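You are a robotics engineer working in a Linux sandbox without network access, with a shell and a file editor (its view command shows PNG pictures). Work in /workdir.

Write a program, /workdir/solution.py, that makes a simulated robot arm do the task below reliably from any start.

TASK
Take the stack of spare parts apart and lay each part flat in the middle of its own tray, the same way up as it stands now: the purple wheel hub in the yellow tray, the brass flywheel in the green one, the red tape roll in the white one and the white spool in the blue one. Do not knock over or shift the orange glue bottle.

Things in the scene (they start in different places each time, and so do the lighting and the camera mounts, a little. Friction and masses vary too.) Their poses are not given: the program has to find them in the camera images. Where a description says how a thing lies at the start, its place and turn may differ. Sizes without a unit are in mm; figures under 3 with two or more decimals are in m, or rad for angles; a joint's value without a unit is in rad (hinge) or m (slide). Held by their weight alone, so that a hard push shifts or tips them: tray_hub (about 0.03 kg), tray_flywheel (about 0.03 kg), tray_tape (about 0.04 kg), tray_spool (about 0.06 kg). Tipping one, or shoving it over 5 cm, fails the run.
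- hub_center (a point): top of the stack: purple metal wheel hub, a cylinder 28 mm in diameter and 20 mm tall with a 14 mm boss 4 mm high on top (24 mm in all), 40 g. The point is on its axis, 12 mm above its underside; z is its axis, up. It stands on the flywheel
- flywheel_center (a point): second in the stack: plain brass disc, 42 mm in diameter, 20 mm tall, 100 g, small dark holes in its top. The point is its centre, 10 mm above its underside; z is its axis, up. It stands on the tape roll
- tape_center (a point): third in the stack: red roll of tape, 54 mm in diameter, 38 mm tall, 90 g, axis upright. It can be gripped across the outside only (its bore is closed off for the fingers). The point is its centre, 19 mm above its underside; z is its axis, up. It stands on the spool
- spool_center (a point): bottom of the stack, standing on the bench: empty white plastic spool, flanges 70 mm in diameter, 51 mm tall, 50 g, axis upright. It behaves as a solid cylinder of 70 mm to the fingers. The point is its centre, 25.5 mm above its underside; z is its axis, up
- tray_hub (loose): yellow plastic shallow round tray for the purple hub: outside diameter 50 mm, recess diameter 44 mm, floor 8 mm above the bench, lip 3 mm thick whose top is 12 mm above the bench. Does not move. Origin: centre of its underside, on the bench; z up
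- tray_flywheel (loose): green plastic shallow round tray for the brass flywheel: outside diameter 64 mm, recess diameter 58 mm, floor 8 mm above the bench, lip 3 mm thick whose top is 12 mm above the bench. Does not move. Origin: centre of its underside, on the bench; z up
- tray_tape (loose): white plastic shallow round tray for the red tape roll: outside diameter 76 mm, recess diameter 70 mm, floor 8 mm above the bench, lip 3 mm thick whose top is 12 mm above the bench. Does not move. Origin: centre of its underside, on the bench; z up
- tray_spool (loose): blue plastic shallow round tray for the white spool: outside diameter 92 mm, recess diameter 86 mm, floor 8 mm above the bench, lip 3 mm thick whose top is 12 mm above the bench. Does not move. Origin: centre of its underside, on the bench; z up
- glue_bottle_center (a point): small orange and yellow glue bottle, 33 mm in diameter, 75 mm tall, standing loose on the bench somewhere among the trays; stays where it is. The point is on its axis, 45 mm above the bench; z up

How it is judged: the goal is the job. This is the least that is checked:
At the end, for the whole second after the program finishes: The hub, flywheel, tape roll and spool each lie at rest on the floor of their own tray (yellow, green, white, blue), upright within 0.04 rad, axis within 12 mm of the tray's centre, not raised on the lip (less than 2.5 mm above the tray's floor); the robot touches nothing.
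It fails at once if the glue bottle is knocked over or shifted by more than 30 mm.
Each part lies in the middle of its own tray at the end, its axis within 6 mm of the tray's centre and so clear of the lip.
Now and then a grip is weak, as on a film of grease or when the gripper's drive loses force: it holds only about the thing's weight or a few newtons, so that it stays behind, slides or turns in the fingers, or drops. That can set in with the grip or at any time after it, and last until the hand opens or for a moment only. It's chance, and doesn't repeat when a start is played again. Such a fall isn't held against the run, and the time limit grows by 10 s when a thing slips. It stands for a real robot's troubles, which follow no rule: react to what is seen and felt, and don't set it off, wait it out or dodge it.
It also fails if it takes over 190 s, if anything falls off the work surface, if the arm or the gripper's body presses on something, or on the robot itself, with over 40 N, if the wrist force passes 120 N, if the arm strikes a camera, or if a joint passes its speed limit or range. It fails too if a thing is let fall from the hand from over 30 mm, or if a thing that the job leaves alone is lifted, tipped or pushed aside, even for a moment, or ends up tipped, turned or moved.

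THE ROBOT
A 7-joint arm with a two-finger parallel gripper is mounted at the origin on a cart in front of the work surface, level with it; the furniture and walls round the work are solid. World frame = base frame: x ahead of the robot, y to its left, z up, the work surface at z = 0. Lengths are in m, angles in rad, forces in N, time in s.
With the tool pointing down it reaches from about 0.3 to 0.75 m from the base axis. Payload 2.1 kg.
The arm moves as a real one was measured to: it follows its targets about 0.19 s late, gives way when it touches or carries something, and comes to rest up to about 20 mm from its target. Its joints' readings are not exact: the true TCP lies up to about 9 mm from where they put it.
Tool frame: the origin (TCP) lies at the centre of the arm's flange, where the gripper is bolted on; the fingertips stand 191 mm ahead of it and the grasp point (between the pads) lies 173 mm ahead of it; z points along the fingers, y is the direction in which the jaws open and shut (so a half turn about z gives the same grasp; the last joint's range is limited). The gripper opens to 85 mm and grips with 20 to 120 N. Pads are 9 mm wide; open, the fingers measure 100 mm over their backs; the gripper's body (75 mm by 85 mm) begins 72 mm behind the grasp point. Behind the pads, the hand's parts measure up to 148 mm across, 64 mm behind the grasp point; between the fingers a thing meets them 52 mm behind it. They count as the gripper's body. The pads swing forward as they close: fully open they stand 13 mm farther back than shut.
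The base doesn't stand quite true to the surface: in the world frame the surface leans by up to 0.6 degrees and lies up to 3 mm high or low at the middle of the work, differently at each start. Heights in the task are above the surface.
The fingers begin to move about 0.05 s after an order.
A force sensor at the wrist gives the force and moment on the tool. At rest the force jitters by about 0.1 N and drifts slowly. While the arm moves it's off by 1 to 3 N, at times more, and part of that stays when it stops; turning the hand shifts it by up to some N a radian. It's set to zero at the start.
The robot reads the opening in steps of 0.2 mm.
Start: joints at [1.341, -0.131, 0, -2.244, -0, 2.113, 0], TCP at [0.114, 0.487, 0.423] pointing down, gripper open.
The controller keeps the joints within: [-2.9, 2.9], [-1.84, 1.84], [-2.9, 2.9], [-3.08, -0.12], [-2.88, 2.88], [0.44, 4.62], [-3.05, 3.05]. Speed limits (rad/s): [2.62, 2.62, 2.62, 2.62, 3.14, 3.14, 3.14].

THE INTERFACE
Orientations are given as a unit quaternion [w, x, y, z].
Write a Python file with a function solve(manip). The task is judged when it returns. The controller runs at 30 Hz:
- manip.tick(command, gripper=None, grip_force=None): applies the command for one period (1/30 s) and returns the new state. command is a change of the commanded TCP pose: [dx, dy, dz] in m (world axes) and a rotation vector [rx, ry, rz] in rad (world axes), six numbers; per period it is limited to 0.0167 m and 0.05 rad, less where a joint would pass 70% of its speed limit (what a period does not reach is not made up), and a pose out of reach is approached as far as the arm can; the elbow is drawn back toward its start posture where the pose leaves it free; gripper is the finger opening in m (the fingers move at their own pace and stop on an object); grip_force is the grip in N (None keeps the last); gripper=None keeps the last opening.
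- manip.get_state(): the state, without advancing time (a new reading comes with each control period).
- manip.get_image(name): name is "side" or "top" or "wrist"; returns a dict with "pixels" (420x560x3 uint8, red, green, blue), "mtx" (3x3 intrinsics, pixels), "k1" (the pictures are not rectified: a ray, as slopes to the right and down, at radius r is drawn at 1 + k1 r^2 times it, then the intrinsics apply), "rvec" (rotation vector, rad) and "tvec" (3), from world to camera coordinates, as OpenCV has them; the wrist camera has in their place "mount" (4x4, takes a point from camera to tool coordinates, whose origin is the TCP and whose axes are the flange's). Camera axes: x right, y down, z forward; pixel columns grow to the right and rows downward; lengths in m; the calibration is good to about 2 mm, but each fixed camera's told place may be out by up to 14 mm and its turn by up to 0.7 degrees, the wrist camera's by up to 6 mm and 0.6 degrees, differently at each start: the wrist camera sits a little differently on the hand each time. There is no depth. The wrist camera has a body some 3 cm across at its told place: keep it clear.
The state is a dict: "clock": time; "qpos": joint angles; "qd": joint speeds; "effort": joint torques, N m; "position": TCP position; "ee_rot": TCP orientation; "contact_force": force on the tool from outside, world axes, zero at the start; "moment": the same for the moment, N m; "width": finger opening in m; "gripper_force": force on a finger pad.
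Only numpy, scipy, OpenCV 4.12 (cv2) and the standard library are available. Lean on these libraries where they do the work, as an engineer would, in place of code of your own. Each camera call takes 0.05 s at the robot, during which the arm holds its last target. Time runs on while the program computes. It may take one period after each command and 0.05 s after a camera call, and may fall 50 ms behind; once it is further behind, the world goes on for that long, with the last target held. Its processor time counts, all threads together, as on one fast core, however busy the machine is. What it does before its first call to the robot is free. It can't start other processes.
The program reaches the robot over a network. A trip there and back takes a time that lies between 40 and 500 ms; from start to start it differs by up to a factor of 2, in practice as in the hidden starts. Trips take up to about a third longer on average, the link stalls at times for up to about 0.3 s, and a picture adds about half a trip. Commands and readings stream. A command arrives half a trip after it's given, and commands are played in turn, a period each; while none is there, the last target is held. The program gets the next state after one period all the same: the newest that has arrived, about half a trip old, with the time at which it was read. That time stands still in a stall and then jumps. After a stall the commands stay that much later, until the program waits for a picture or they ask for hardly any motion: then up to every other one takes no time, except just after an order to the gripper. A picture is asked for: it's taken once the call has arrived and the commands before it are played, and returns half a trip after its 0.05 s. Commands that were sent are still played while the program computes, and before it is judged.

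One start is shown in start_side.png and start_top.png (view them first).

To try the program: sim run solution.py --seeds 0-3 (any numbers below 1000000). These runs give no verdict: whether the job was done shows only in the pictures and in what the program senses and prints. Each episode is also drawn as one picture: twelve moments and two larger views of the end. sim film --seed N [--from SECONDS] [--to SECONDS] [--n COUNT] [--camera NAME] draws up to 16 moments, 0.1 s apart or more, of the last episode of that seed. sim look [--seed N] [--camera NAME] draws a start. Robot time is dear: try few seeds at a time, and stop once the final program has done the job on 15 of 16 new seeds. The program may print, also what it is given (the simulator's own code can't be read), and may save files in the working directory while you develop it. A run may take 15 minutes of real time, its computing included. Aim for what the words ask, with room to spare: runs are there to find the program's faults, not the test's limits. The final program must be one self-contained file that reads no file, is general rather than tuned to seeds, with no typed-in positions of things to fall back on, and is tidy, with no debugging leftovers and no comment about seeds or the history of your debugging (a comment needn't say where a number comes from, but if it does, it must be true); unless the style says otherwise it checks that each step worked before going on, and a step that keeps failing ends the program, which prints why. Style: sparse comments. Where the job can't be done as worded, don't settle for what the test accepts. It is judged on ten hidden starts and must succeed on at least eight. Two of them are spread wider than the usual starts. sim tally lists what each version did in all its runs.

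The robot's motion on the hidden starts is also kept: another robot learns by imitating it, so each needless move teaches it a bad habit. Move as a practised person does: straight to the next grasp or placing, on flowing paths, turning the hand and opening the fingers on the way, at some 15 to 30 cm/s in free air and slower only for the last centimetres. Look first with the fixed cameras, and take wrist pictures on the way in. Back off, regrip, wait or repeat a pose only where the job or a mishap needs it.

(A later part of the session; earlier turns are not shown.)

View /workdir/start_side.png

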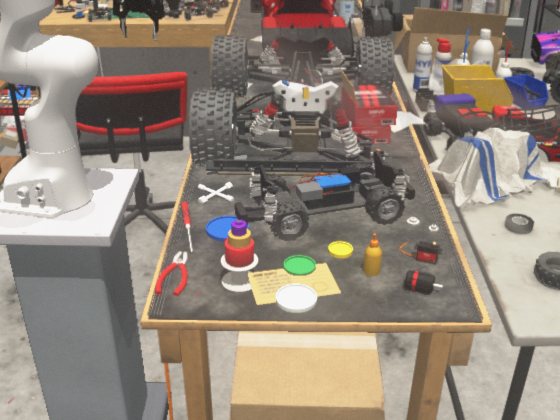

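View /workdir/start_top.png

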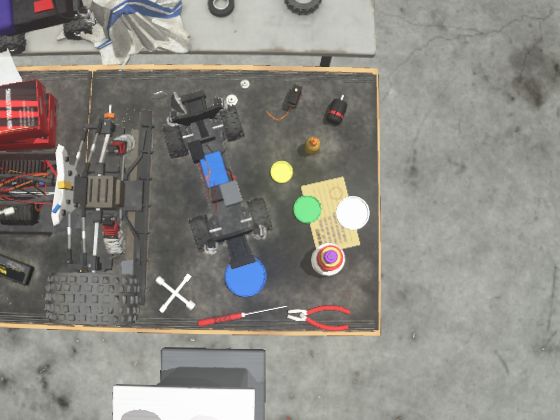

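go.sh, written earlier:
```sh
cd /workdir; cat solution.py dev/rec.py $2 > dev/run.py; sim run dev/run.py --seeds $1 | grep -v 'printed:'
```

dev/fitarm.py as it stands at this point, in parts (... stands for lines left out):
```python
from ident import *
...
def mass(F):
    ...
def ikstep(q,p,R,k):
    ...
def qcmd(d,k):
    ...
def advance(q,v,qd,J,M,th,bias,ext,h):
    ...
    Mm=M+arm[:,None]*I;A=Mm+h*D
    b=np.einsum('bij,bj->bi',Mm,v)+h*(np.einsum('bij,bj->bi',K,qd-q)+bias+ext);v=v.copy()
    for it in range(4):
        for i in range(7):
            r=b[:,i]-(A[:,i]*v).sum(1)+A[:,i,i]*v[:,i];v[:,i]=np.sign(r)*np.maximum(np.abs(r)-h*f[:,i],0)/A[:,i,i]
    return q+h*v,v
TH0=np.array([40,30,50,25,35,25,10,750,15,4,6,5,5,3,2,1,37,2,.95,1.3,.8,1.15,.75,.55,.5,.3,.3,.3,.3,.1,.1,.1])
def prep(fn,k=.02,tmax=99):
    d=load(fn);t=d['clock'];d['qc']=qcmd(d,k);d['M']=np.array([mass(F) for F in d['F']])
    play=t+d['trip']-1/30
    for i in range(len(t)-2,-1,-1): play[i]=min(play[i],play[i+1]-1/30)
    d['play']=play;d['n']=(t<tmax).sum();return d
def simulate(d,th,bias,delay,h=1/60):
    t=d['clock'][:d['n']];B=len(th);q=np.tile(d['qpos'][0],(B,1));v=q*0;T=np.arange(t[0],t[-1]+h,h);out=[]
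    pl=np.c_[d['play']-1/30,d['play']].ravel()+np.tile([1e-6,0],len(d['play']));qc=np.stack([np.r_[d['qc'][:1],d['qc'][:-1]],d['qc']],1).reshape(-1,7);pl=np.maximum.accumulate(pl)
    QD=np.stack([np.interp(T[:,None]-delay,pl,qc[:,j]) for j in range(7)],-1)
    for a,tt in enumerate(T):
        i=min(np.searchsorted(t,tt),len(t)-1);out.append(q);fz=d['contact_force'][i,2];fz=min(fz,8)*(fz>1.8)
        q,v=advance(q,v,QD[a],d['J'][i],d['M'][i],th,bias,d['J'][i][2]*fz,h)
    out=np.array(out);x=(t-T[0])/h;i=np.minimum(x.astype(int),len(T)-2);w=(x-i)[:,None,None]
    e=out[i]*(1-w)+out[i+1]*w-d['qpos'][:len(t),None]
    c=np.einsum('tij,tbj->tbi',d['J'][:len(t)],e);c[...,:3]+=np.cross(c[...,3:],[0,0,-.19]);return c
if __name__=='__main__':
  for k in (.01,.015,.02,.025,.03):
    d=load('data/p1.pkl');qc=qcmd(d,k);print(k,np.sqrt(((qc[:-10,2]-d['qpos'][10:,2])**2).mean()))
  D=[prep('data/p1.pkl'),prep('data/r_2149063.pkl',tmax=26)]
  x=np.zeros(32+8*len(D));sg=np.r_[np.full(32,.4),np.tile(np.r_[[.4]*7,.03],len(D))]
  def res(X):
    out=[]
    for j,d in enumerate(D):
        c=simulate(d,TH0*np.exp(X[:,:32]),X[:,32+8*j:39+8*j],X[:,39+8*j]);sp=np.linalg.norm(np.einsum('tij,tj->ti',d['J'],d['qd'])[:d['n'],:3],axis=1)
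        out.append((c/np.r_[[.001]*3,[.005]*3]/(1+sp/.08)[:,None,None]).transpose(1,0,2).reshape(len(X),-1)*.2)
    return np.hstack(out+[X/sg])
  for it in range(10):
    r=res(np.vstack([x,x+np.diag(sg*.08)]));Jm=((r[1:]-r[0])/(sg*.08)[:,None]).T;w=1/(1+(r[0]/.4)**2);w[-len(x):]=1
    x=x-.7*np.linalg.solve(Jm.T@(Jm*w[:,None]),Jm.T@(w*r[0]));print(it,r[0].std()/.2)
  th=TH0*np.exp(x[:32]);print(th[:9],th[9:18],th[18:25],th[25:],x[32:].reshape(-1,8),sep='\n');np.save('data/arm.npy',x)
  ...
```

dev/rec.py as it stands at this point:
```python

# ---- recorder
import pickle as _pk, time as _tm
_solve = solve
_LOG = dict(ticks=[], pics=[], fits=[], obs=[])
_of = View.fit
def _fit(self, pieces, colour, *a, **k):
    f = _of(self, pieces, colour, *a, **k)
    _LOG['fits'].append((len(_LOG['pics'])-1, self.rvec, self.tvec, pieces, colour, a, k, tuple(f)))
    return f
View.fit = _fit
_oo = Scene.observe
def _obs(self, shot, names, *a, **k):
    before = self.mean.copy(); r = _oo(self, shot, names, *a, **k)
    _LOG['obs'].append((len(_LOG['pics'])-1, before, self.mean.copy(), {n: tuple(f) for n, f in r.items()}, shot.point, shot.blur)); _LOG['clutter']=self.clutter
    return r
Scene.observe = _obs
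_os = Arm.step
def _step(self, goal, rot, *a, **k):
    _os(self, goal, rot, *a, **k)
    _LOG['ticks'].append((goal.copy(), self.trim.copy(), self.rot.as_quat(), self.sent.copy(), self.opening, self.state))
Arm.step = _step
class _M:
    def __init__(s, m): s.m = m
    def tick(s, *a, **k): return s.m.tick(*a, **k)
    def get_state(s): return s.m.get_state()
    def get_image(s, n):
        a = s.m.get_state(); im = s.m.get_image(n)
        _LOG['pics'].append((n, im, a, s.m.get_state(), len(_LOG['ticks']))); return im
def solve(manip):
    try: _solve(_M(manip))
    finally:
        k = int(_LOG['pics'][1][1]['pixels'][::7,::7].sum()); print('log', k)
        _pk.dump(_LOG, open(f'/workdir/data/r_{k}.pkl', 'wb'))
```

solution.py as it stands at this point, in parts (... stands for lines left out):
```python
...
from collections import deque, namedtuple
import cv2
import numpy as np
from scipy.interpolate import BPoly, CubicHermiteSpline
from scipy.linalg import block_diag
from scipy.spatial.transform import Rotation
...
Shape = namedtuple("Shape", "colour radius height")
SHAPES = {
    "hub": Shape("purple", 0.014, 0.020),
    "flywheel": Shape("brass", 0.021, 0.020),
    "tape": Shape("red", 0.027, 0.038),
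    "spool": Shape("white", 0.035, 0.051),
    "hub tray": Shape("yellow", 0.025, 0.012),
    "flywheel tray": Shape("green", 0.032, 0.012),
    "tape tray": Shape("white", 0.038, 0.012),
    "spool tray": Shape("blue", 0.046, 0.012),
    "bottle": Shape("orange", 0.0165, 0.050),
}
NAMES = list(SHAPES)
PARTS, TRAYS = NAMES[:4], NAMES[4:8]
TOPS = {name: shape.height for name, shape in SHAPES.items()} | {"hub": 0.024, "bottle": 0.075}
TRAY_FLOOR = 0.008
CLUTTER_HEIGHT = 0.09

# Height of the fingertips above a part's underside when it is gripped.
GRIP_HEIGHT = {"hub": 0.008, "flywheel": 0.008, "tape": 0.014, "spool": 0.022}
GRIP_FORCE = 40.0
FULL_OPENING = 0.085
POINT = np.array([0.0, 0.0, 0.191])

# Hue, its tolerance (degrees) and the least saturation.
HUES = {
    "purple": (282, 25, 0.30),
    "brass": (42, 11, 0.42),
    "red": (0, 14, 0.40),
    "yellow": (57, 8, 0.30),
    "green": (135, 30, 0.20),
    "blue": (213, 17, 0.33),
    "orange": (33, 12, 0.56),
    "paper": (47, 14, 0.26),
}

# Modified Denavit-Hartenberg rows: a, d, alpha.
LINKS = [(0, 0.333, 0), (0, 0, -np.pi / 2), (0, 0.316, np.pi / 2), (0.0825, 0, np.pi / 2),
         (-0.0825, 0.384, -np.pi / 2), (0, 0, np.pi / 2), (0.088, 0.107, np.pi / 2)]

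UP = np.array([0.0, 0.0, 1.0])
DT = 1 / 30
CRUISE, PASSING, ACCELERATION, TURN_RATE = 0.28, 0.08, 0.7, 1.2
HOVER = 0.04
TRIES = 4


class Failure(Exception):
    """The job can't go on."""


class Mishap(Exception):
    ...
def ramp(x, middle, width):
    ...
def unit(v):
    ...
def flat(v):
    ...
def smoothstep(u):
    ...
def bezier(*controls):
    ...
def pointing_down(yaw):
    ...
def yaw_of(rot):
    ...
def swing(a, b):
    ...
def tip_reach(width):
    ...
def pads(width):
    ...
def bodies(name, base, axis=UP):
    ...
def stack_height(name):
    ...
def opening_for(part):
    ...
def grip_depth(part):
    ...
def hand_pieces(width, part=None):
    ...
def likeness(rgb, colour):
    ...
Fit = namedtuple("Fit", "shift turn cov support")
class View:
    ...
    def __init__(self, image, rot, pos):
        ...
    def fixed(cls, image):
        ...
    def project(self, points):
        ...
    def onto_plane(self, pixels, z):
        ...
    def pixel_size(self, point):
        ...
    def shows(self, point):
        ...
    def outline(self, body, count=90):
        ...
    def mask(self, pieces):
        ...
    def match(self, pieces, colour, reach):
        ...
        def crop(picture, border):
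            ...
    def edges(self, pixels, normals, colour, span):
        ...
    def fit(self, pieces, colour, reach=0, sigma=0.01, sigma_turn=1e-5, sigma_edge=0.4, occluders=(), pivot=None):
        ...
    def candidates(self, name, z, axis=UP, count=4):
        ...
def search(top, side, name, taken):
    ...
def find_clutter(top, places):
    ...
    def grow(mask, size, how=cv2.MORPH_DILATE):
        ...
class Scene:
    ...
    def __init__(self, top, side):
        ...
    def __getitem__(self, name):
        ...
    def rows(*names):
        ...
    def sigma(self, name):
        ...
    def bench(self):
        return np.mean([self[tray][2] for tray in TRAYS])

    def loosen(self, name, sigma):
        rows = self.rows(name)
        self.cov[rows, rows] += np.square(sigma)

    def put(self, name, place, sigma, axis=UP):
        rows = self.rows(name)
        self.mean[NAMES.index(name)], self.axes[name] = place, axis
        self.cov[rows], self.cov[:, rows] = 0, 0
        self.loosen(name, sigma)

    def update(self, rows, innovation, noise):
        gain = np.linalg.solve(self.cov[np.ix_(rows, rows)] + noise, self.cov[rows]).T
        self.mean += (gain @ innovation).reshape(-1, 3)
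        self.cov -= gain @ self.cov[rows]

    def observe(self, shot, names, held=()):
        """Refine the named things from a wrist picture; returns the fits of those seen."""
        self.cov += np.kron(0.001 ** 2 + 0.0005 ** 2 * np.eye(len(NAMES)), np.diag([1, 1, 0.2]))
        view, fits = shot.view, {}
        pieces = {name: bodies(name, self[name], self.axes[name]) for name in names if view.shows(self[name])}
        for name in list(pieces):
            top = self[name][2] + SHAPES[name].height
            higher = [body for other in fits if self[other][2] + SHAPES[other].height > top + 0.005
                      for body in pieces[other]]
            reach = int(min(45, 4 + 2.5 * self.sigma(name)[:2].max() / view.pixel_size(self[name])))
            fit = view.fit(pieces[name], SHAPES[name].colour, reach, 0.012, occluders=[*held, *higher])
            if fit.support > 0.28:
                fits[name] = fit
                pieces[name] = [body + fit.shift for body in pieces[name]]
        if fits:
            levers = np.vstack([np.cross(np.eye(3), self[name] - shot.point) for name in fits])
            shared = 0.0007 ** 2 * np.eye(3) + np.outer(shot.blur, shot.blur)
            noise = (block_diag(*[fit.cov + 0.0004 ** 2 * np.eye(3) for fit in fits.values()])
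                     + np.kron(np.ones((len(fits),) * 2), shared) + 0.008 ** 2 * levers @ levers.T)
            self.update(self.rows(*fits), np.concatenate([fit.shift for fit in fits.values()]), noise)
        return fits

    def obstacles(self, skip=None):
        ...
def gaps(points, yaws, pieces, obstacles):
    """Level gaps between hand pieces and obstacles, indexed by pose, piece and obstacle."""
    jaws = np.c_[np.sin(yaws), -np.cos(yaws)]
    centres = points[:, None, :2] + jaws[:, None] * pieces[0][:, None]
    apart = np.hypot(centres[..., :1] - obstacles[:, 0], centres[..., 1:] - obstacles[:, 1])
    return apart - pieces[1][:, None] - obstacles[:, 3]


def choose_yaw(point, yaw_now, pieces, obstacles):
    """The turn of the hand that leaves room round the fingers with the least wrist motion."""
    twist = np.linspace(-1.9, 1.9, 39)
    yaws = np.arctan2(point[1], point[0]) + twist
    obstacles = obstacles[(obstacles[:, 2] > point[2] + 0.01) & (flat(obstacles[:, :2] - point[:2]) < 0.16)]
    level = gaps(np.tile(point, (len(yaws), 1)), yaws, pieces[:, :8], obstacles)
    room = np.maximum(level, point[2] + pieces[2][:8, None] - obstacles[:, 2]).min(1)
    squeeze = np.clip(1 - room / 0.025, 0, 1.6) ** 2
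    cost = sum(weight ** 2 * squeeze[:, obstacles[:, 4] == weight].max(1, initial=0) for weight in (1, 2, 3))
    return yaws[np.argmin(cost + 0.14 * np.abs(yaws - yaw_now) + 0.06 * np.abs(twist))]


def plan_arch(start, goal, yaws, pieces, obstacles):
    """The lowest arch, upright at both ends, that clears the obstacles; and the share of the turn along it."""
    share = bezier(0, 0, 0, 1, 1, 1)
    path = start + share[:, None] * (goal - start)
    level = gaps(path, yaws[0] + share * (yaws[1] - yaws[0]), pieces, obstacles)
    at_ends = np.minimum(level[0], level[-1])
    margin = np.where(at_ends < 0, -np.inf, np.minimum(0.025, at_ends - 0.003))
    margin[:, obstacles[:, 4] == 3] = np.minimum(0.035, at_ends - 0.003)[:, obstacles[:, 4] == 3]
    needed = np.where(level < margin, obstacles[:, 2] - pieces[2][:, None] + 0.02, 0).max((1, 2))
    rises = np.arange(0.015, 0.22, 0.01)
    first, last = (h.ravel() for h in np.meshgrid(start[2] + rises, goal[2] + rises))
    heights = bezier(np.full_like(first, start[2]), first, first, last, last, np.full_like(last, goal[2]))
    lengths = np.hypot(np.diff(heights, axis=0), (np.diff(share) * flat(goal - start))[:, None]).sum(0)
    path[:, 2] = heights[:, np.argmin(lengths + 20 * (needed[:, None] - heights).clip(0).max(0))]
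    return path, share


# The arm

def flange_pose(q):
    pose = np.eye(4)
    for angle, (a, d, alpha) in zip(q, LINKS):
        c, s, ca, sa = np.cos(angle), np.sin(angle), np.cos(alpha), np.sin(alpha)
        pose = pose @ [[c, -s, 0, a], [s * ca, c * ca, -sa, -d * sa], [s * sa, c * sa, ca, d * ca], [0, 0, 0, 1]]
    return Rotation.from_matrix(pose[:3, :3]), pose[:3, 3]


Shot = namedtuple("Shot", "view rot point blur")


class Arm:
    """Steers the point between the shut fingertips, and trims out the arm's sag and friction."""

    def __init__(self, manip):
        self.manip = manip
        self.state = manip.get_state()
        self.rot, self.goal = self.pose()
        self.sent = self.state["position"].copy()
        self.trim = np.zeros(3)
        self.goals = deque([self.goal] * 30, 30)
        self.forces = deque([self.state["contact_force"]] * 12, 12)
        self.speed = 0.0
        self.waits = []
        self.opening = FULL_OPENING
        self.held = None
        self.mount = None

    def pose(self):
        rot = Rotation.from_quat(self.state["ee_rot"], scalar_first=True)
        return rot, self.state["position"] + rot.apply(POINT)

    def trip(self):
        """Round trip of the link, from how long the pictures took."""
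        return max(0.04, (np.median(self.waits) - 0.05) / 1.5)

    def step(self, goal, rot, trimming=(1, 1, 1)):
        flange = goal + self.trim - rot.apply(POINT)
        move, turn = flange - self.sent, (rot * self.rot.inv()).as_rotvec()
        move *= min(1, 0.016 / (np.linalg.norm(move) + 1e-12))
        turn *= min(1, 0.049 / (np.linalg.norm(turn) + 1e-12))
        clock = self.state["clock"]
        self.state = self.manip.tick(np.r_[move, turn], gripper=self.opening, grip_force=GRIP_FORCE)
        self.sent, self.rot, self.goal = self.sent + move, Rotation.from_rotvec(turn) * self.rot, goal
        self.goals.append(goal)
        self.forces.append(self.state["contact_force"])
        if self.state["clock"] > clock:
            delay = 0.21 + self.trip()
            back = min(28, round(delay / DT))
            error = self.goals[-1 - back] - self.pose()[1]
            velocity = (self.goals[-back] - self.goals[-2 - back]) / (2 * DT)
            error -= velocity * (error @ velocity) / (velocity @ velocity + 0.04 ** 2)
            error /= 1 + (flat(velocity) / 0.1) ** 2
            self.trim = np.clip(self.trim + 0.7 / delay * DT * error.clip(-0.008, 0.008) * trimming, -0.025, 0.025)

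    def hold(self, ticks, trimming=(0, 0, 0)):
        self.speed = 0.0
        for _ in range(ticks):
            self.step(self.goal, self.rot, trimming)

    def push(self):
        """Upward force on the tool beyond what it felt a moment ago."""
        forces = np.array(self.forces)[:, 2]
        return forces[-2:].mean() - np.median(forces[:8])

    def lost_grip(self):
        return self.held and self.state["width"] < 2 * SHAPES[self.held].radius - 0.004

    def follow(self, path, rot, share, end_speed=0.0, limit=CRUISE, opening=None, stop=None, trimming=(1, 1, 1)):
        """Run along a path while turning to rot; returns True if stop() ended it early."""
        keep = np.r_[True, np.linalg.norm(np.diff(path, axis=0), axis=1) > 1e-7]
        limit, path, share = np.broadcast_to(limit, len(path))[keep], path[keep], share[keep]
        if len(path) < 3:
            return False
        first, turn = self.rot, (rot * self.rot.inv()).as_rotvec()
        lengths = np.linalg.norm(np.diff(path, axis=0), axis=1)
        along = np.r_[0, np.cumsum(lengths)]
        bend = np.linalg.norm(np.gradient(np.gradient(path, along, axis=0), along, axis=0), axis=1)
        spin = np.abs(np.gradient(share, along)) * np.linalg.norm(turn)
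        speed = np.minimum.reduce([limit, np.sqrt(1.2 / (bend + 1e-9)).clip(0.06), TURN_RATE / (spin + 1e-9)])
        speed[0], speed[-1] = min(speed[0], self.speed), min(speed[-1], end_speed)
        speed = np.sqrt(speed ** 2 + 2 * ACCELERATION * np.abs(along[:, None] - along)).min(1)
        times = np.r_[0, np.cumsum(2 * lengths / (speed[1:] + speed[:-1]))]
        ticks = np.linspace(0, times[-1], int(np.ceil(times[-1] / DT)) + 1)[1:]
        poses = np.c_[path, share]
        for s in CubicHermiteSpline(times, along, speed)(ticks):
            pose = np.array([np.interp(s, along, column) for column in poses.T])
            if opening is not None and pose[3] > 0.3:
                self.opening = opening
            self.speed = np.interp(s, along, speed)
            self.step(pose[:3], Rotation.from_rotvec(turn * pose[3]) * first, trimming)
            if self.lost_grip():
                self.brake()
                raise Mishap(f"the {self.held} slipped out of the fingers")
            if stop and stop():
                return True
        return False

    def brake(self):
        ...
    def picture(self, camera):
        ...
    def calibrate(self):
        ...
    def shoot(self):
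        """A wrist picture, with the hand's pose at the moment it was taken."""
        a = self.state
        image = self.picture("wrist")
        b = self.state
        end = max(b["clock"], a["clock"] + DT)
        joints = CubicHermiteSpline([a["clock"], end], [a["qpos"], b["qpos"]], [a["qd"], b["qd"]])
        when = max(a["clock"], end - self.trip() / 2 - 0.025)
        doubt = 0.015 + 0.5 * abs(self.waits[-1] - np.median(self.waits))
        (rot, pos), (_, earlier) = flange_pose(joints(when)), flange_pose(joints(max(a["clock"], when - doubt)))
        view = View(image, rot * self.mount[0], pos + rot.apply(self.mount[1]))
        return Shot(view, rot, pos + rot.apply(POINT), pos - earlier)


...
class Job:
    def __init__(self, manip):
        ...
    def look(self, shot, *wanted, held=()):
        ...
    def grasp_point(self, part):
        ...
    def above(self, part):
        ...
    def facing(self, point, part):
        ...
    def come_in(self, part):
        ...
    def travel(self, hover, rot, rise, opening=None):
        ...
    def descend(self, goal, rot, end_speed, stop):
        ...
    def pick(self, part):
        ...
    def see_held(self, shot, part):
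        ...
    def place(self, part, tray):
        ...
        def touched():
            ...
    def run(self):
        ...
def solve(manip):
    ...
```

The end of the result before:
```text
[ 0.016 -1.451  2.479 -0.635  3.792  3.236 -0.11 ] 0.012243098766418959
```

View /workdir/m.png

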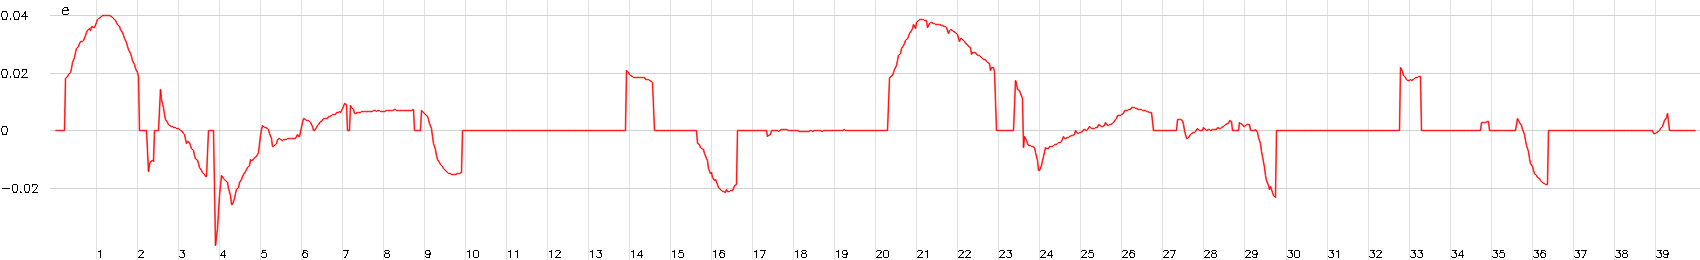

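```bash
cd /workdir; sed -i 's/^W=.*/W=np.array([0,0,1,0,1.3,0,0.])/; s/def prep(fn,k=.02,/def prep(fn,k=.024,/; /for k in (.01,.015/,+1d' dev/fitarm.py; time python3 dev/fitarm.py
```

View /workdir/m.png

```text
0 3.14958994307663
1 1.6510661208466173
2 0.9712123618765123
3 0.7720909418189492
4 0.7269454277951088
5 0.7174604570260231
6 0.7148018905992017
7 0.7137559927223277
8 0.7135534344957641
9 0.7135716175582176
[ 30.05   27.006  43.734  23.666  33.121  20.823   8.402 353.883  15.269]
[ 6.937  6.865  6.077  6.536  3.665  2.338  1.25  37.974  2.386]
[0.772 1.139 0.871 0.91  0.767 0.644 0.538]
[0.278 0.28  0.307 0.256 0.097 0.096 0.089]
[[ 0.226  0.847 -0.286 -0.607  0.267  0.115  0.03   0.077]
 [ 0.291  0.912 -0.393 -0.617  0.128  0.07  -0.033  0.079]]

real	0m25.790s
user	0m29.746s
sys	0m0.248s
```

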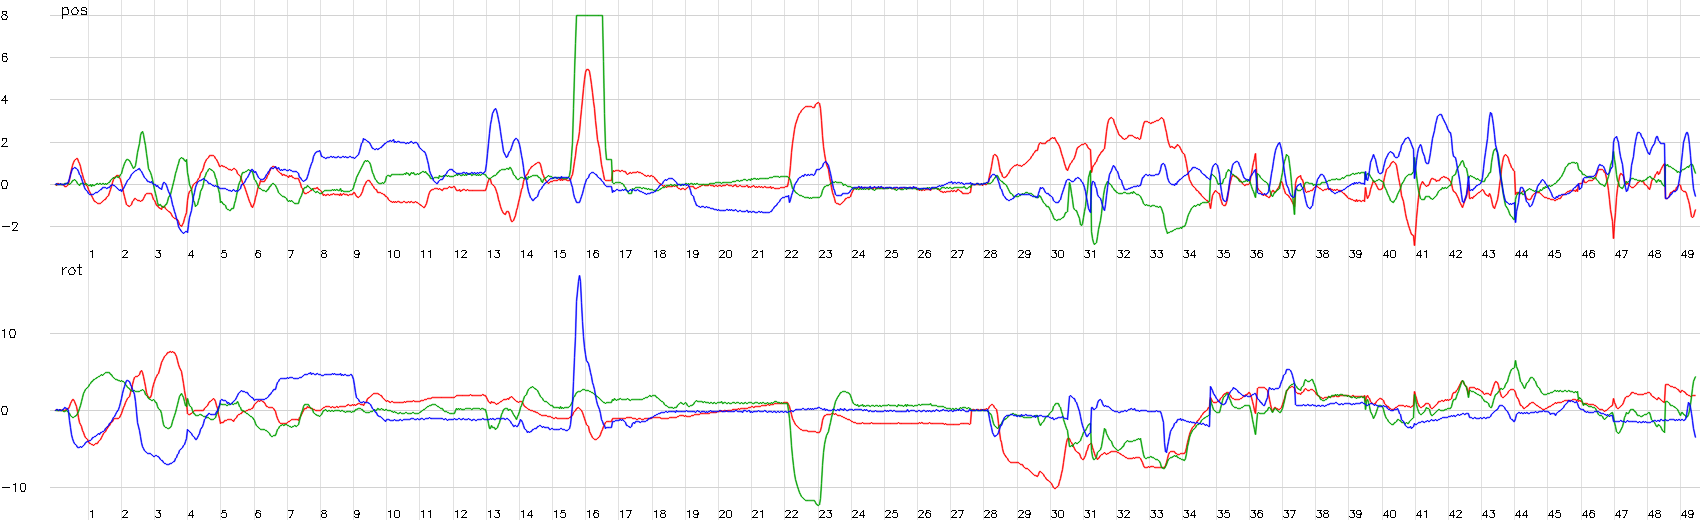

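```bash
cd /workdir; python3 - <<'E'
s=open('solution.py').read()
a=s.index('def flange_pose(q):');b=s.index('Shot = namedtuple')
s=s[:a]+'''def kinematics(q):
    """Flange rotation, position and Jacobian."""
    pose, frames = np.eye(4), []
    for angle, (a, d, alpha) in zip(q, LINKS):
        c, s, ca, sa = np.cos(angle), np.sin(angle), np.cos(alpha), np.sin(alpha)
        pose = pose @ [[c, -s, 0, a], [s * ca, c * ca, -sa, -d * sa], [s * sa, c * sa, ca, d * ca], [0, 0, 0, 1]]
        frames.append(pose)
    axes, origins = np.array(frames)[:, :3, 2], np.array(frames)[:, :3, 3]
    return Rotation.from_matrix(pose[:3, :3]), pose[:3, 3], np.hstack([np.cross(axes, pose[:3, 3] - origins), axes]).T


class Lead:
    """How far the command must lead a wanted flange pose to overcome friction, damping and sag."""

    def __init__(self, q):
        self.q = q.copy()
        self.sliding = np.zeros(7)
        self.lead = np.zeros(6)

    def __call__(self, pos, rot, weight):
        rot_now, pos_now, jac = kinematics(self.q)
        pull = -ELBOW_PULL * self.q
        error = np.r_[pos - pos_now, (rot * rot_now.inv()).as_rotvec()]
        dq = pull + np.linalg.pinv(jac, 1e-2) @ (error - jac @ pull)
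        self.q += dq
        self.sliding = np.clip(self.sliding + dq / EPS, -1, 1)
        stiffness = np.diag(JOINT_STIFFNESS) + jac.T * TOOL_STIFFNESS @ jac
        damping = np.diag(JOINT_DAMPING) + jac.T * TOOL_DAMPING @ jac
        torque = FRICTION * self.sliding + SAG + weight * jac[2] + (damping - LAG * stiffness) @ dq / DT
        self.lead += SM * (jac @ np.linalg.solve(stiffness, torque) - self.lead)
        return pos + self.lead[:3], Rotation.from_rotvec(self.lead[3:]) * rot


'''+s[b:]
s=s.replace('''UP = np.array([0.0''','''# The arm's servo and friction, fitted to recorded motion.
JOINT_STIFFNESS = np.array([30.0, 27.0, 43.7, 23.7, 33.1, 20.8, 8.4])
JOINT_DAMPING = np.array([6.9, 6.9, 6.1, 6.5, 3.7, 2.3, 1.25])
TOOL_STIFFNESS = np.repeat([354.0, 15.3], 3)
TOOL_DAMPING = np.repeat([38.0, 2.4], 3)
FRICTION = np.array([0.77, 1.14, 0.87, 0.91, 0.77, 0.64, 0.54])
SAG = np.array([-0.26, -0.88, 0.34, 0.61, -0.2, -0.09, 0.0])
ELBOW_PULL = np.array([0, 0, 0.024, 0, 0.031, 0, 0])
LAG = 0.14
EPS=.0015
SM=.4
KI=.4
WEIGHTS = {"hub": 0.4, "flywheel": 1.0, "tape": 0.9, "spool": 0.5}

UP = np.array([0.0''')
s=s.replace("(rot, pos), (_, earlier) = flange_pose(joints(when)), flange_pose(joints(max(a[\"clock\"], when - doubt)))","(rot, pos, _), (_, earlier, _) = kinematics(joints(when)), kinematics(joints(max(a[\"clock\"], when - doubt)))").replace("self.trip() / 2 - 0.025","self.trip() / 2 - 0.055")
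s=s.replace('''        self.sent = self.state["position"].copy()
''','''        self.sent, self.sent_rot = self.state["position"].copy(), self.rot
        self.lead = Lead(self.state["qpos"])
''').replace('''        flange = goal + self.trim - rot.apply(POINT)
        move, turn = flange - self.sent, (rot * self.rot.inv()).as_rotvec()
''','''        pos, led = self.lead(goal + self.trim - rot.apply(POINT), rot, WEIGHTS.get(self.held, 0))
        move, turn = pos - self.sent, (led * self.sent_rot.inv()).as_rotvec()
''').replace('''        self.sent, self.rot, self.goal = self.sent + move, Rotation.from_rotvec(turn) * self.rot, goal
''','''        self.sent, self.sent_rot = self.sent + move, Rotation.from_rotvec(turn) * self.sent_rot
        self.goal, self.rot = goal, rot
''').replace("0.7 / delay","KI / delay").replace("(flat(velocity) / 0.1) ** 2","(np.linalg.norm(velocity) / 0.06) ** 2")
open('solution.py','w').write(s)
E
sed -i 's/self.rot.as_quat(), self.sent/self.sent_rot.as_quat(), self.sent/' dev/rec.py
cat > dev/fake.py <<'E'
from fitarm import *
import solution as S
from solution import *
X=np.load('data/arm.npy')
class Fake:
    def __init__(s,rng,var):
        s.th=(TH0*np.exp(X[:32]+var*rng.normal(size=32)*np.r_[[.3]*18,[1]*7,[.3]*7]))[None];s.bias=(X[32:39]+var*1.5*rng.normal(size=7)*[1,1,1,1,.3,.3,.3])[None]
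        s.trip=rng.uniform(.1,.2);s.q=Q0[None].copy();s.v=0*s.q;s.qc=Q0.copy();r,s.p,_=kinematics(Q0);s.R=r;s.t=0;s.hist=[(0,Q0,0*Q0)];s.cmds=[(-9,Q0),(0,Q0)]
    def run(s,T):
        for _ in range(round(T*60)):
            F=frames(s.q[0]);c=s.cmds[-30:];qd=np.array([np.interp(s.t-.078,[a for a,b in c],[b[j] for a,b in c]) for j in range(7)])
            s.q,s.v=advance(s.q,s.v,qd,jac(F),mass(F),s.th,s.bias,0,1/60);s.t+=1/60;s.hist.append((s.t,s.q[0],s.v[0]))
    def tick(s,c,**k):
        s.p=s.p+c[:3];s.R=Rotation.from_rotvec(c[3:])*s.R;old=s.qc;s.qc=ikstep(s.qc,s.p,s.R.as_matrix(),.024);s.cmds+=[(s.t+s.trip/2-1/30+1e-4,old),(s.t+s.trip/2,s.qc)];s.run(1/30);return s.get_state()
    def get_state(s):
        t,q,v=s.hist[max(0,len(s.hist)-1-round(s.trip*30))];r,p,_=kinematics(q)
        return dict(clock=t,qpos=q,qd=v,position=p,ee_rot=r.as_quat(scalar_first=True),contact_force=np.zeros(3),width=.085)
    def get_image(s,n): s.run(1.5*s.trip+.05)
def trial(seed,var):
    rng=np.random.default_rng(seed);m=Fake(rng,var);arm=Arm(m);m.run(.2);arm.state=m.get_state();arm.picture('w');job=Job.__new__(Job);job.arm=arm;E=[];V=[]
    job.scene=type('s',(),dict(obstacles=lambda s,k=None:np.array([[9,9,0,.01,1.]])))()
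    spot=lambda:np.array([rng.uniform(.4,.7),rng.uniform(-.4,-.12),rng.uniform(.02,.1)])
    g=spot();arm.follow(bezier(arm.goal,[.45,.1,.28],g+UP*.12),pointing_down(-.3),bezier(0,1));arm.picture('w')
    for k in range(5):
        g=spot();job.travel(g+UP*.05,pointing_down(rng.uniform(-.9,.2)),.015,.05);arm.picture('w');m.run(.05);V.append(arm.state['qd'])
        g=g+np.r_[rng.normal(0,.002,2),0];job.descend(g,arm.rot,.02,None);arm.hold(9,(1,1,1));E.append(arm.pose()[1]-g);arm.hold(10)
    return np.array(E)
def ev(a):
    for k,v in dict(dict(LAG=.14,EPS=.0015,SM=.4,KI=.4),**a).items(): setattr(S,k,v)
    return a,[(np.sqrt((E**2).mean(0)).round(1),np.abs(E).max(0).round(1)) for var in (0,.15) for E in [np.vstack([trial(i,var) for i in range(4)])*1e3]]
if __name__=='__main__':
    from multiprocessing import Pool
    for r in Pool(4).map(ev,[{},dict(KI=0),dict(KI=.2),dict(KI=.7),dict(EPS=.0005),dict(EPS=.003),dict(LAG=.1),dict(LAG=.18)]): print(r)
E
export OMP_NUM_THREADS=1; time python3 dev/fake.py
```

```text
({}, [(array([1. , 1.4, 1. ]), array([2.3, 3.5, 2.4])), (array([1.2, 1.3, 1. ]), array([2.6, 2.7, 2. ]))])
({'KI': 0}, [(array([1.2, 1.8, 1.2]), array([3.8, 3.6, 1.9])), (array([1.6, 1.8, 1.9]), array([3.6, 3.8, 2.8]))])
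({'KI': 0.2}, [(array([0.9, 1.5, 0.6]), array([2.6, 2.8, 1.4])), (array([1.1, 1.4, 0.6]), array([2.6, 2.8, 1.5]))])
({'KI': 0.7}, [(array([1.7, 2.2, 1.7]), array([4.2, 5.5, 3.9])), (array([1.7, 2. , 1.7]), array([3.6, 4.4, 3.3]))])
({'EPS': 0.0005}, [(array([1. , 1.6, 0.9]), array([2.2, 2.9, 1.8])), (array([1.1, 1.5, 0.9]), array([2.3, 2.8, 1.7]))])
({'EPS': 0.003}, [(array([1. , 1.5, 1.1]), array([2.2, 3.6, 2.5])), (array([1.2, 1.5, 1. ]), array([3.2, 3. , 2.1]))])
({'LAG': 0.1}, [(array([1.6, 1.8, 1.3]), array([2.6, 4.2, 2.6])), (array([1.4, 1.7, 1.3]), array([2.6, 3.8, 2.3]))])
({'LAG': 0.18}, [(array([0.9, 1.5, 0.6]), array([2.5, 2.9, 1.7])), (array([0.9, 1.4, 0.7]), array([2.5, 2.4, 1.4]))])

real	0m36.099s
user	2m20.217s
sys	0m0.188s
```

```bash
cd /workdir; python3 - <<'E'
s=open('solution.py').read()
a=s.index('class Lead:');b=s.index('Shot = namedtuple')
s=s[:a]+'''class Lead:
    """How far the command must lead a wanted flange pose to overcome friction, damping and sag."""

    def __init__(self, q):
        self.q = q.copy()
        self.sliding = np.zeros(7)
        self.elbow_lead = 0.0
        self.lead = np.zeros(6)

    def __call__(self, pos, rot, weight):
        rot_now, pos_now, jac = kinematics(self.q)
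        free = np.linalg.svd(jac)[2][-1]
        free *= np.sign(free[2])
        stiffness = np.diag(JOINT_STIFFNESS) + jac.T * TOOL_STIFFNESS @ jac
        damping = np.diag(JOINT_DAMPING) + jac.T * TOOL_DAMPING @ jac
        # The elbow's lead is the controller's own doing: find the swing of the elbow that goes with it.
        self.elbow_lead -= free @ (ELBOW_PULL * (self.q + self.elbow_lead * free))
        swings = 0.05 * np.linspace(-1, 1, 81) ** 3
        error = np.r_[pos - pos_now, (rot * rot_now.inv()).as_rotvec()]
        steps = np.linalg.pinv(jac, 1e-2) @ error + swings[:, None] * free
        sliding = np.clip(self.sliding + steps / EPS, -1, 1)
        torques = FRICTION * sliding + SAG + weight * jac[2] + steps @ (damping - LAG * stiffness) / DT
        leads = np.linalg.solve(stiffness, torques.T).T
        k = np.argmin(np.abs(leads @ free + swings * (1 + LAG / DT) - self.elbow_lead))
        self.q, self.sliding, self.elbow_lead = self.q + steps[k], sliding[k], self.elbow_lead - swings[k]
        self.lead += SM * (jac @ leads[k] - self.lead)
        return pos + self.lead[:3], Rotation.from_rotvec(self.lead[3:]) * rot


'''+s[b:]
open('solution.py','w').write(s)
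E
sed -i 's/dict(LAG=.14,EPS=.0015,SM=.4,KI=.4)/dict(LAG=.17,EPS=.001,SM=.4,KI=.2)/; s/\[{},dict(KI=0).*\]): print/[{},dict(KI=0),dict(KI=.1),dict(KI=.35),dict(EPS=.0004),dict(EPS=.003),dict(LAG=.13),dict(LAG=.21),dict(SM=.25),dict(SM=.7)]): print/' dev/fake.py
export OMP_NUM_THREADS=1; time python3 dev/fake.py
```

```text
({}, [(array([0.7, 0.7, 0.4]), array([1.5, 2.2, 0.9])), (array([0.8, 0.9, 0.5]), array([2.2, 2.1, 1. ]))])
({'KI': 0}, [(array([0.5, 0.8, 0.5]), array([1.2, 3.2, 1. ])), (array([1.3, 0.9, 1.2]), array([3.4, 2.5, 2. ]))])
({'KI': 0.1}, [(array([0.6, 0.8, 0.3]), array([1.4, 3. , 0.6])), (array([0.8, 0.9, 0.6]), array([2.4, 2.1, 1.4]))])
({'KI': 0.35}, [(array([0.9, 0.8, 0.6]), array([2. , 1.9, 1.5])), (array([0.9, 1. , 0.7]), array([2.1, 2.2, 1.2]))])
({'EPS': 0.0004}, [(array([0.6, 0.5, 0.4]), array([1.5, 1. , 0.7])), (array([0.7, 0.8, 0.5]), array([1.3, 1.9, 1.2]))])
({'EPS': 0.003}, [(array([0.9, 1.2, 0.5]), array([1.8, 2.8, 1. ])), (array([0.9, 1.1, 0.5]), array([2.1, 2.4, 1. ]))])
({'LAG': 0.13}, [(array([0.8, 0.8, 0.6]), array([2.4, 1.6, 1.4])), (array([1. , 1.1, 0.7]), array([2.5, 2.4, 1.7]))])
({'LAG': 0.21}, [(array([0.7, 0.6, 0.6]), array([1.2, 2.3, 1.5])), (array([0.7, 0.8, 0.6]), array([1.5, 1.7, 1.7]))])
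({'SM': 0.25}, [(array([0.9, 0.5, 0.8]), array([2.6, 1.4, 1.7])), (array([0.9, 0.7, 0.8]), array([2.1, 1.7, 1.5]))])
({'SM': 0.7}, [(array([0.5, 0.7, 0.3]), array([0.9, 1.5, 0.8])), (array([0.8, 1. , 0.4]), array([2.3, 2.3, 0.9]))])

real	0m54.915s
user	2m56.522s
sys	0m0.198s
```

```bash
cd /workdir; python3 - <<'E'
s=open('solution.py').read()
s=s.replace('''LAG = 0.14
EPS=.0015
SM=.4
KI=.4
WEIGHTS = {"hub": 0.4, "flywheel": 1.0, "tape": 0.9, "spool": 0.5}
''','''SERVO_LAG, DEAD_TIME = 0.18, 0.07
''').replace("steps / EPS","steps / 0.0005").replace("+= SM *","+= 0.5 *").replace("KI / delay","0.2 / delay").replace("- LAG *","- SERVO_LAG *").replace("1 + LAG /","1 + SERVO_LAG /")
s=s.replace("GRIP_FORCE = 40.0",'WEIGHTS = {"hub": 0.4, "flywheel": 1.0, "tape": 0.9, "spool": 0.5}\nGRIP_FORCE = 30.0')
s=s.replace("            delay = 0.21 + self.trip()\n","            delay = self.delay()\n")
s=s.replace('''    def step(self, goal''','''    def delay(self):
        """Time from a command until its effect shows in the readings."""
        return SERVO_LAG + DEAD_TIME - DT + self.trip()

    def step(self, goal''')
s=s.replace('''self.held and self.state["width"] < 2 * SHAPES[self.held].radius - 0.004''','''self.held and self.state["width"] < 2 * SHAPES[self.held].radius - 0.007''')
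s=s.replace("HOVER = 0.04\nTRIES = 4","HOVER = 0.03\nCENTRED = 0.0045\nTRIES = 5")
# scene.put
a=s.index("    def put(self");b=s.index("    def update(self")
s=s[:a]+'''    def put(self, name, place, sigma, anchor, axis=UP):
        """Start a thing afresh at a place known relative to the anchor."""
        rows, shared = self.rows(name), self.rows(anchor)
        self.mean[NAMES.index(name)], self.axes[name] = place, axis
        self.cov[rows] = self.cov[shared]
        self.cov[:, rows] = self.cov[:, shared]
        self.loosen(name, sigma)

    def floor_under(self, place, part):
        """Height at which the part would stand at a place."""
        heights = [self.bench()]
        for name in NAMES[:-1]:
            if name != part and flat(place - self[name]) < SHAPES[name].radius:
                sunk = name in TRAYS and flat(place - self[name]) + SHAPES[part].radius < SHAPES[name].radius
                heights.append(self[name][2] + (TRAY_FLOOR if sunk else TOPS[name]))
        return max(heights)

'''+s[b:]
s=s.replace('''def choose_yaw(point, yaw_now, pieces, obstacles):
    """The turn of the hand that leaves room round the fingers with the least wrist motion."""''','''def choose_yaw(point, neighbours, pieces, obstacles, axis=UP):
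    """The yaw that leaves room round the fingers, keeps the jaws level and is close to the neighbouring yaws."""''')
s=s.replace('''    return yaws[np.argmin(cost + 0.14 * np.abs(yaws - yaw_now) + 0.06 * np.abs(twist))]''','''    cost += 40 * (np.sin(yaws) * axis[0] - np.cos(yaws) * axis[1]) ** 2
    turns = np.abs(yaws[:, None] - neighbours)
    return yaws[np.argmin(cost + (0.08 * turns + 0.05 * turns ** 2).sum(1) + 0.07 * np.abs(twist))]''')
s=s.replace("np.meshgrid(start[2] + rises, goal[2] + rises)","np.meshgrid(start[2] + rises - 0.015, goal[2] + rises)").replace("np.arange(0.015, 0.22, 0.01)","np.arange(0.025, 0.22, 0.01)")
a=s.index("# The job\n")
s=s[:a]+'''# The job

Pose = namedtuple("Pose", "base axis support")


def fit_pose(view, part, base, axis, reach, sigma, sigma_turn):
    """Refine a guess at where a part is and how it leans."""
    half = SHAPES[part].height / 2
    fit = view.fit(bodies(part, base, axis), SHAPES[part].colour, reach, sigma, sigma_turn, 0.3)
    turned = fit.turn.apply(axis)
    return Pose(base + fit.shift + half * (axis - turned), turned, fit.support / OUTLINE_SHARE.get(part, 1))


def lean(axis):
    return np.arccos(np.clip(axis[2], -1, 1))


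class Job:
    def __init__(self, manip):
        self.arm = Arm(manip)
        self.arm.calibrate()
        self.scene = Scene(View.fixed(self.arm.picture("top")), View.fixed(self.arm.picture("side")))
        self.grip = None  # underside centre and axis of the held part, from the steered point in tool axes

    def look(self, shot, *wanted, held=()):
        """Update the scene from a picture: the wanted things, and those still poorly known."""
        names = [name for name in NAMES if name != self.arm.held
                 and (name in wanted or (name not in PARTS and self.scene.sigma(name).max() > 0.003))]
        return self.scene.observe(shot, names, held)

    def seated(self, part):
        offset = self.scene[part] - self.scene[TRAY_OF[part]]
        return flat(offset) < CENTRED and offset[2] < TRAY_FLOOR + 0.008 and lean(self.scene.axes[part]) < 0.1

    def grasp_point(self, part):
        return self.scene[part] + self.scene.axes[part] * grip_depth(part)

    def seat_point(self, part):
        return self.scene[TRAY_OF[part]] + UP * (TRAY_FLOOR + grip_depth(part))

    def above(self, part):
        return self.scene[part] + self.scene.axes[part] * (TOPS[part] + HOVER)

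    def yaw_at(self, point, part, neighbours, axis=UP):
        return choose_yaw(point, neighbours, hand_pieces(opening_for(part)), self.scene.obstacles(part), axis)

    def grasp_rotation(self, part, *yaw_before):
        axis = self.scene.axes[part]
        yaw_after = self.yaw_at(self.seat_point(part), part, yaw_before)
        return swing(UP, axis) * pointing_down(self.yaw_at(self.grasp_point(part), part, [*yaw_before, yaw_after], axis))

    def come_in(self, part):
        """Swing over the bench at the start's height, survey it in passing and curve down to the stack."""
        arm = self.arm
        start, rot = arm.goal, self.grasp_rotation(part)
        over = np.r_[self.scene[part][:2], start[2] + 0.01]
        bend = (start + over) / 2 + UP * 0.04
        bend[:2] *= max(1, 0.45 / flat(bend))
        survey = over - 0.06 * unit(over - bend)
        arm.follow(bezier(start, bend, survey), rot, bezier(0, 0, 1, 1), 0.15, opening=opening_for(part))
        self.look(arm.shoot(), *PARTS[:3])
        hover = self.above(part)
        corner = np.r_[hover[:2], arm.goal[2] - 0.01]
        arm.follow(bezier(arm.goal, corner, (corner + hover) / 2, hover), rot, bezier(0, 1), PASSING)

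    def travel(self, hover, rot, rise, opening=None, end_speed=PASSING):
        """Draw back along the fingers by rise, then arch over to hover."""
        arm = self.arm
        start = arm.goal - arm.rot.apply(UP) * rise
        pieces = hand_pieces(opening or 2 * SHAPES[arm.held].radius, arm.held)
        yaw = yaw_of(arm.rot)
        yaws = yaw, yaw + (rot * arm.rot.inv()).as_rotvec()[2]
        path, share = plan_arch(start, hover, yaws, pieces, self.scene.obstacles(arm.held))
        lift = np.linspace(arm.goal, start, 8, endpoint=False)
        arm.follow(np.vstack([lift, path]), rot, np.r_[np.zeros(8), share], end_speed, opening=opening)

    def descend(self, goal, rot, stop, axis=UP):
        """Line up early on the way down the axis, and slow for the last centimetres."""
        start, u = self.arm.goal, np.linspace(0, 1, 40)
        drop, share = (start - goal) @ axis, smoothstep(u / 0.65)
        path = start - np.outer(u, drop * axis) + np.outer(share, goal - start + drop * axis)
        limit = np.interp((1 - u) * drop, [0.003, 0.025], [0.035, 0.12])
        return self.arm.follow(path, rot, share, 0.02, limit, stop=stop)

    def rise_to_clear(self):
        """How far the fingers must draw back to be clear of any part between them."""
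        point = self.arm.goal
        return max([0.005] + [self.scene[part][2] + TOPS[part] - point[2] for part in PARTS
                              if flat(self.scene[part] - point) < 0.03])

    def pick(self, part):
        """From above the part, go down and grip it."""
        arm, scene = self.arm, self.scene
        below = [other for other in PARTS[:3] if flat(scene[other] - scene[part]) < 0.02]
        shot = arm.shoot()
        if part not in self.look(shot, part, *below):
            raise Mishap(f"the {part} is not where it was")
        goal = self.grasp_point(part)
        if self.descend(goal, arm.rot, lambda: arm.push() > 7, scene.axes[part]):
            raise Mishap(f"the fingers met something on the way to the {part}")
        arm.hold(5)
        for _ in range(30):
            if (np.abs(arm.rot.inv().apply(arm.pose()[1] - goal)) < [0.0025, 0.0045, 0.008]).all():
                break
            arm.hold(1, trimming=True)
        arm.close(part)
        rot, point = arm.pose()
        self.grip = rot.inv().apply(scene[part] - point) * [1, 0, 1], rot.inv().apply(scene.axes[part])
        for other in PARTS[PARTS.index(part) + 1:]:
            scene.loosen(other, [0.002, 0.002, 0])

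    def see_held(self, shot, part):
        """Measure how the part sits in the fingers; returns its pieces."""
        base, axis = shot.point + shot.rot.apply(self.grip[0]), shot.rot.apply(self.grip[1])
        pose = fit_pose(shot.view, part, base, axis, 0, 0.002, 1e-5)
        if pose.support < 0.75:
            jaws, ahead = shot.rot.apply([[0, 1, 0], [0, 0, 1]])
            guesses = []
            for slide in np.arange(0, TOPS[part] - GRIP_HEIGHT[part], 0.009):
                for pitch in (0, -0.3, 0.3, -0.6, 0.6):
                    turn = Rotation.from_rotvec(jaws * pitch)
                    moved = shot.point + turn.apply(base + ahead * slide - shot.point)
                    guesses.append(fit_pose(shot.view, part, moved, turn.apply(axis), 8, 0.005, 0.15))
            best = max(guesses, key=lambda guess: guess.support)
            if best.support > pose.support + 0.1:
                pose = best
                print(f"The {part} has moved in the fingers.")
        if pose.support > 0.4:
            self.grip = shot.rot.inv().apply(pose.base - shot.point), shot.rot.inv().apply(pose.axis)
        return bodies(part, pose.base, pose.axis)

    def place(self, part):
        """Carry the held part to its tray, set it down and let go."""
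        arm, scene, tray = self.arm, self.scene, TRAY_OF[part]
        seat = self.seat_point(part)
        rot = pointing_down(self.yaw_at(seat, part, [yaw_of(arm.rot)]))
        self.travel(seat + UP * (HOVER + 0.012), rot, TOPS[part] - GRIP_HEIGHT[part] - 0.004)
        shot = arm.shoot()
        arm.check_grip()
        self.look(shot, tray, held=self.see_held(shot, part))
        if lean(rot.apply(self.grip[1])) > 0.08:
            rot = swing(rot.apply(self.grip[1]), UP) * rot
        goal = scene[tray] + UP * TRAY_FLOOR - rot.apply(self.grip[0])
        rest = np.median(np.array(arm.forces)[:, 2])

        def pressing(force=3.5):
            return arm.pose()[1][2] < goal[2] + 0.02 and min(f[2] for f in list(arm.forces)[-2:]) > rest + force

        stopped = self.descend(goal - UP * 0.003, rot, pressing)
        for _ in range(4):
            if stopped:
                break
            arm.hold(round(arm.delay() / DT))
            if pressing(1.5) or arm.pose()[1][2] > arm.goal[2] + 0.0015:
                break
            lower = np.linspace(arm.goal, arm.goal - UP * 0.003, 5)
            stopped = arm.follow(lower, rot, np.zeros(5), stop=pressing)
        rot, point = arm.pose()
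        arm.opening, arm.held = opening_for(part), None
        arm.goal = np.r_[arm.goal[:2], point[2]]
        arm.hold(3)
        place = np.r_[(point + rot.apply(self.grip[0]))[:2], scene[tray][2] + TRAY_FLOOR]
        scene.put(part, place, [0.004, 0.004, 0.0005], tray)
        fits = self.look(arm.shoot(), part, tray)
        if part not in fits or fits[part].support < 0.55 * OUTLINE_SHARE.get(part, 1):
            raise Mishap(f"the {part} is not standing where it was put")
        print(f"The {part} lies {flat(scene[part] - scene[tray]) * 1000:.1f} mm from the middle of its tray.")

    def spot(self, view, part):
        """The best pose for a stray part in a picture, standing, leaning or lying; None if it isn't seen."""
        scene, (colour, radius, height) = self.scene, SHAPES[part]
        alike = [scene[name] for name in NAMES if name != part and {colour, SHAPES[name].colour} <= {"brass", "orange"}
                 or name in TRAYS and SHAPES[name].colour == colour]
        floors = {scene.bench()} | {scene[other][2] + TOPS[other] for other in PARTS[PARTS.index(part) + 1:][:1]}
        poses = []
        for floor in floors:
            for middle in view.candidates(part, floor + height / 2, count=2):
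                if any(flat(middle - other) < 0.02 for other in alike):
                    continue
                middle = view.onto_plane(view.project(middle[None]), scene.floor_under(middle, part) + height / 2)[0]
                upright = fit_pose(view, part, middle - UP * height / 2, UP, 6, [0.01, 0.01, 0.002], 1e-5)
                poses.append(upright._replace(support=upright.support + 0.08))
                if upright.support > 0.85:
                    return upright
                for angle in np.arange(6) * np.pi / 6:
                    level = np.array([np.cos(angle), np.sin(angle), 0])
                    for axis in (level, unit(UP + 0.4 * level * (-1) ** round(angle * 6 / np.pi))):
                        poses.append(fit_pose(view, part, middle - axis * height / 2, axis, 10, 0.008, 0.25))
        best = max(poses, key=lambda pose: pose.support, default=None)
        return best if best and best.support > 0.6 else None

    def find(self, part):
        """Let go, rise, and look for a part that went astray."""
        arm, scene = self.arm, self.scene
        where = self.scene[part]
        if arm.held:
            slipped = arm.goals[max(0, len(arm.goals) - 8 - round(arm.delay() / DT))]
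            if flat(slipped - where) > 0.015:
                where = np.r_[slipped[:2], scene.bench()]
        arm.held, arm.opening = None, opening_for(part)
        scene.put(part, where, 0.02, TRAY_OF[part])
        for name in NAMES:
            scene.loosen(name, [0.003, 0.003, 0])
        for _ in range(3):
            vantage = np.r_[where[:2], max(where[2] + TOPS[part] + 0.06, 0.14)]
            self.travel(vantage, pointing_down(yaw_of(arm.rot)), self.rise_to_clear(), opening_for(part), 0.0)
            arm.hold(4)
            shot = arm.shoot()
            self.look(shot, *[name for name in NAMES if name != part and name != "spool"])
            pose = self.spot(shot.view, part)
            if pose:
                upright = lean(pose.axis) < 0.07
                scene.put(part, pose.base, [0.003, 0.003, 0.002], TRAY_OF[part], UP if upright else pose.axis)
                if lean(pose.axis) > 0.9:
                    raise Failure(f"the {part} has fallen on its side")
                return
            for camera in ("top", "side"):
                pose = pose or self.spot(View.fixed(arm.picture(camera)), part)
            where = pose.base if pose else (where + scene.first_mean.mean(0)) / 2
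        raise Failure(f"the {part} is nowhere to be seen")

    def run(self):
        arm = self.arm
        self.come_in(PARTS[0])
        tries = dict.fromkeys(PARTS, 0)
        while waiting := [part for part in PARTS if not self.seated(part)]:
            part = waiting[0]
            if tries[part] == TRIES:
                raise Failure(f"the {part} is still not in its tray after {TRIES} tries")
            try:
                if any(tries.values()):
                    self.travel(self.above(part), self.grasp_rotation(part, yaw_of(arm.rot)),
                                self.rise_to_clear(), opening_for(part))
                tries[part] += 1
                self.pick(part)
                self.place(part)
            except Mishap as mishap:
                print(f"At {arm.state['clock']:.1f} s {mishap}.")
                self.find(part)
        away = np.linspace(arm.goal, arm.goal + UP * (self.rise_to_clear() + 0.03), 20)
        arm.follow(away, arm.rot, np.zeros(20))
        arm.hold(6)


def solve(manip):
    try:
        Job(manip).run()
        print("All four parts are in their trays.")
    except Failure as reason:
        print(f"Stopped: {reason}.")
'''
s=s.replace('TRAY_FLOOR = 0.008\n','TRAY_OF = dict(zip(PARTS, TRAYS))\nTRAY_FLOOR = 0.008\n# One flange of the spool hides, or merges with, much of the outline of the other.\nOUTLINE_SHARE = {"spool": 0.55}\n')
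s=s.replace("if fit.support > 0.28:","if fit.support > 0.28 * OUTLINE_SHARE.get(name, 1):")
a=s.index("    def hold(self");b=s.index("    def push(")
s=s[:a]+'''    def hold(self, ticks, trimming=False):
        self.speed = 0.0
        for _ in range(ticks):
            self.step(self.goal, self.rot, trimming)

    def close(self, part):
        """Shut the fingers on a part; a grip that feels weak is taken afresh."""
        diameter = 2 * SHAPES[part].radius
        for _ in range(3):
            self.opening, widths = 0.0, {}
            for _ in range(75):
                self.hold(1)
                widths[self.state["clock"]] = self.state["width"]
                last = list(widths.values())[-3:]
                if len(last) == 3 and last[0] < opening_for(part) - 0.004 and np.ptp(last) < 0.0005:
                    break
            if not diameter - 0.006 < last[-1] < diameter + 0.004:
                raise Mishap(f"the fingers closed to {last[-1] * 1000:.0f} mm on the {part}")
            if self.state["gripper_force"] > 0.4 * GRIP_FORCE:
                self.held = part
                return
            print(f"The grip on the {part} is weak.")
            self.opening = opening_for(part)
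            self.hold(round(self.delay() / DT))
        raise Mishap(f"the grip on the {part} stays weak")

'''+s[b:]
s=s.replace('''    def lost_grip(self):
        return self.held and self.state["width"] < 2 * SHAPES[self.held].radius - 0.007
''','''    def check_grip(self):
        if self.held and self.state["width"] < 2 * SHAPES[self.held].radius - 0.007:
            self.brake()
            raise Mishap(f"the {self.held} slipped out of the fingers")
''').replace('''            if self.lost_grip():
                self.brake()
                raise Mishap(f"the {self.held} slipped out of the fingers")
''','''            self.check_grip()
''').replace("stop=None, trimming=(1, 1, 1))","stop=None)").replace("* first, trimming)","* first)").replace("rot, trimming=(1, 1, 1)):","rot, trimming=True):").replace('''if self.state["clock"] > clock:''','''if trimming and self.state["clock"] > clock:''').replace("0.008) * trimming,","0.008),")
open('solution.py','w').write(s)
E
bash dev/go.sh 0-2
```

```text
seed 0: ran (62.31 s, 4.92 s of it while the program computed)
  peaks (forces smoothed over 0.04 s; joint_speed as a share of its limit): {'wrist_N': 28.56, 'joint_speed': 0.41}
    At 7.3 s the hub slipped out of the fingers.
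    The hub lies 3.1 mm from the middle of its tray.
    The flywheel lies 4.6 mm from the middle of its tray.
    The flywheel lies 17.6 mm from the middle of its tray.
    The flywheel lies 0.3 mm from the middle of its tray.
    At 31.8 s the fingers met something on the way to the tape.
    At 34.9 s the fingers met something on the way to the tape.
    At 42.6 s the fingers met something on the way to the tape.
    At 51.0 s the fingers met something on the way to the tape.
    At 54.2 s the fingers met something on the way to the tape.
    Stopped: the tape is nowhere to be seen.
    log 2149063
seed 1: ran (28.18 s, 0.17 s of it while the program computed)
  peaks (forces smoothed over 0.04 s; joint_speed as a share of its limit): {'wrist_N': 13.16, 'joint_speed': 0.33}
    The hub lies 1.2 mm from the middle of its tray.
    The flywheel lies 2.3 mm from the middle of its tray.
    The tape lies 3.1 mm from the middle of its tray.
    The spool lies 3.8 mm from the middle of its tray.
    All four parts are in their trays.
    log 2115596
seed 2: ran (26.02 s, 1.54 s of it while the program computed)
  peaks (forces smoothed over 0.04 s; joint_speed as a share of its limit): {'wrist_N': 18.76, 'joint_speed': 0.31}
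    The hub lies 0.5 mm from the middle of its tray.
    At 10.9 s the fingers met something on the way to the flywheel.
    At 13.6 s the fingers met something on the way to the flywheel.
    At 16.4 s the fingers met something on the way to the flywheel.
    At 20.4 s the fingers closed to 33 mm on the flywheel.
    At 23.2 s the fingers met something on the way to the flywheel.
    Stopped: the flywheel is still not in its tray after 5 tries.
    log 2182877
seed 0 drawn, picture: /workdir/pics/film_18_0.png
seed 1 drawn, picture: /workdir/pics/film_18_1.png
seed 2 drawn, picture: /workdir/pics/film_18_2.png
3 run
```

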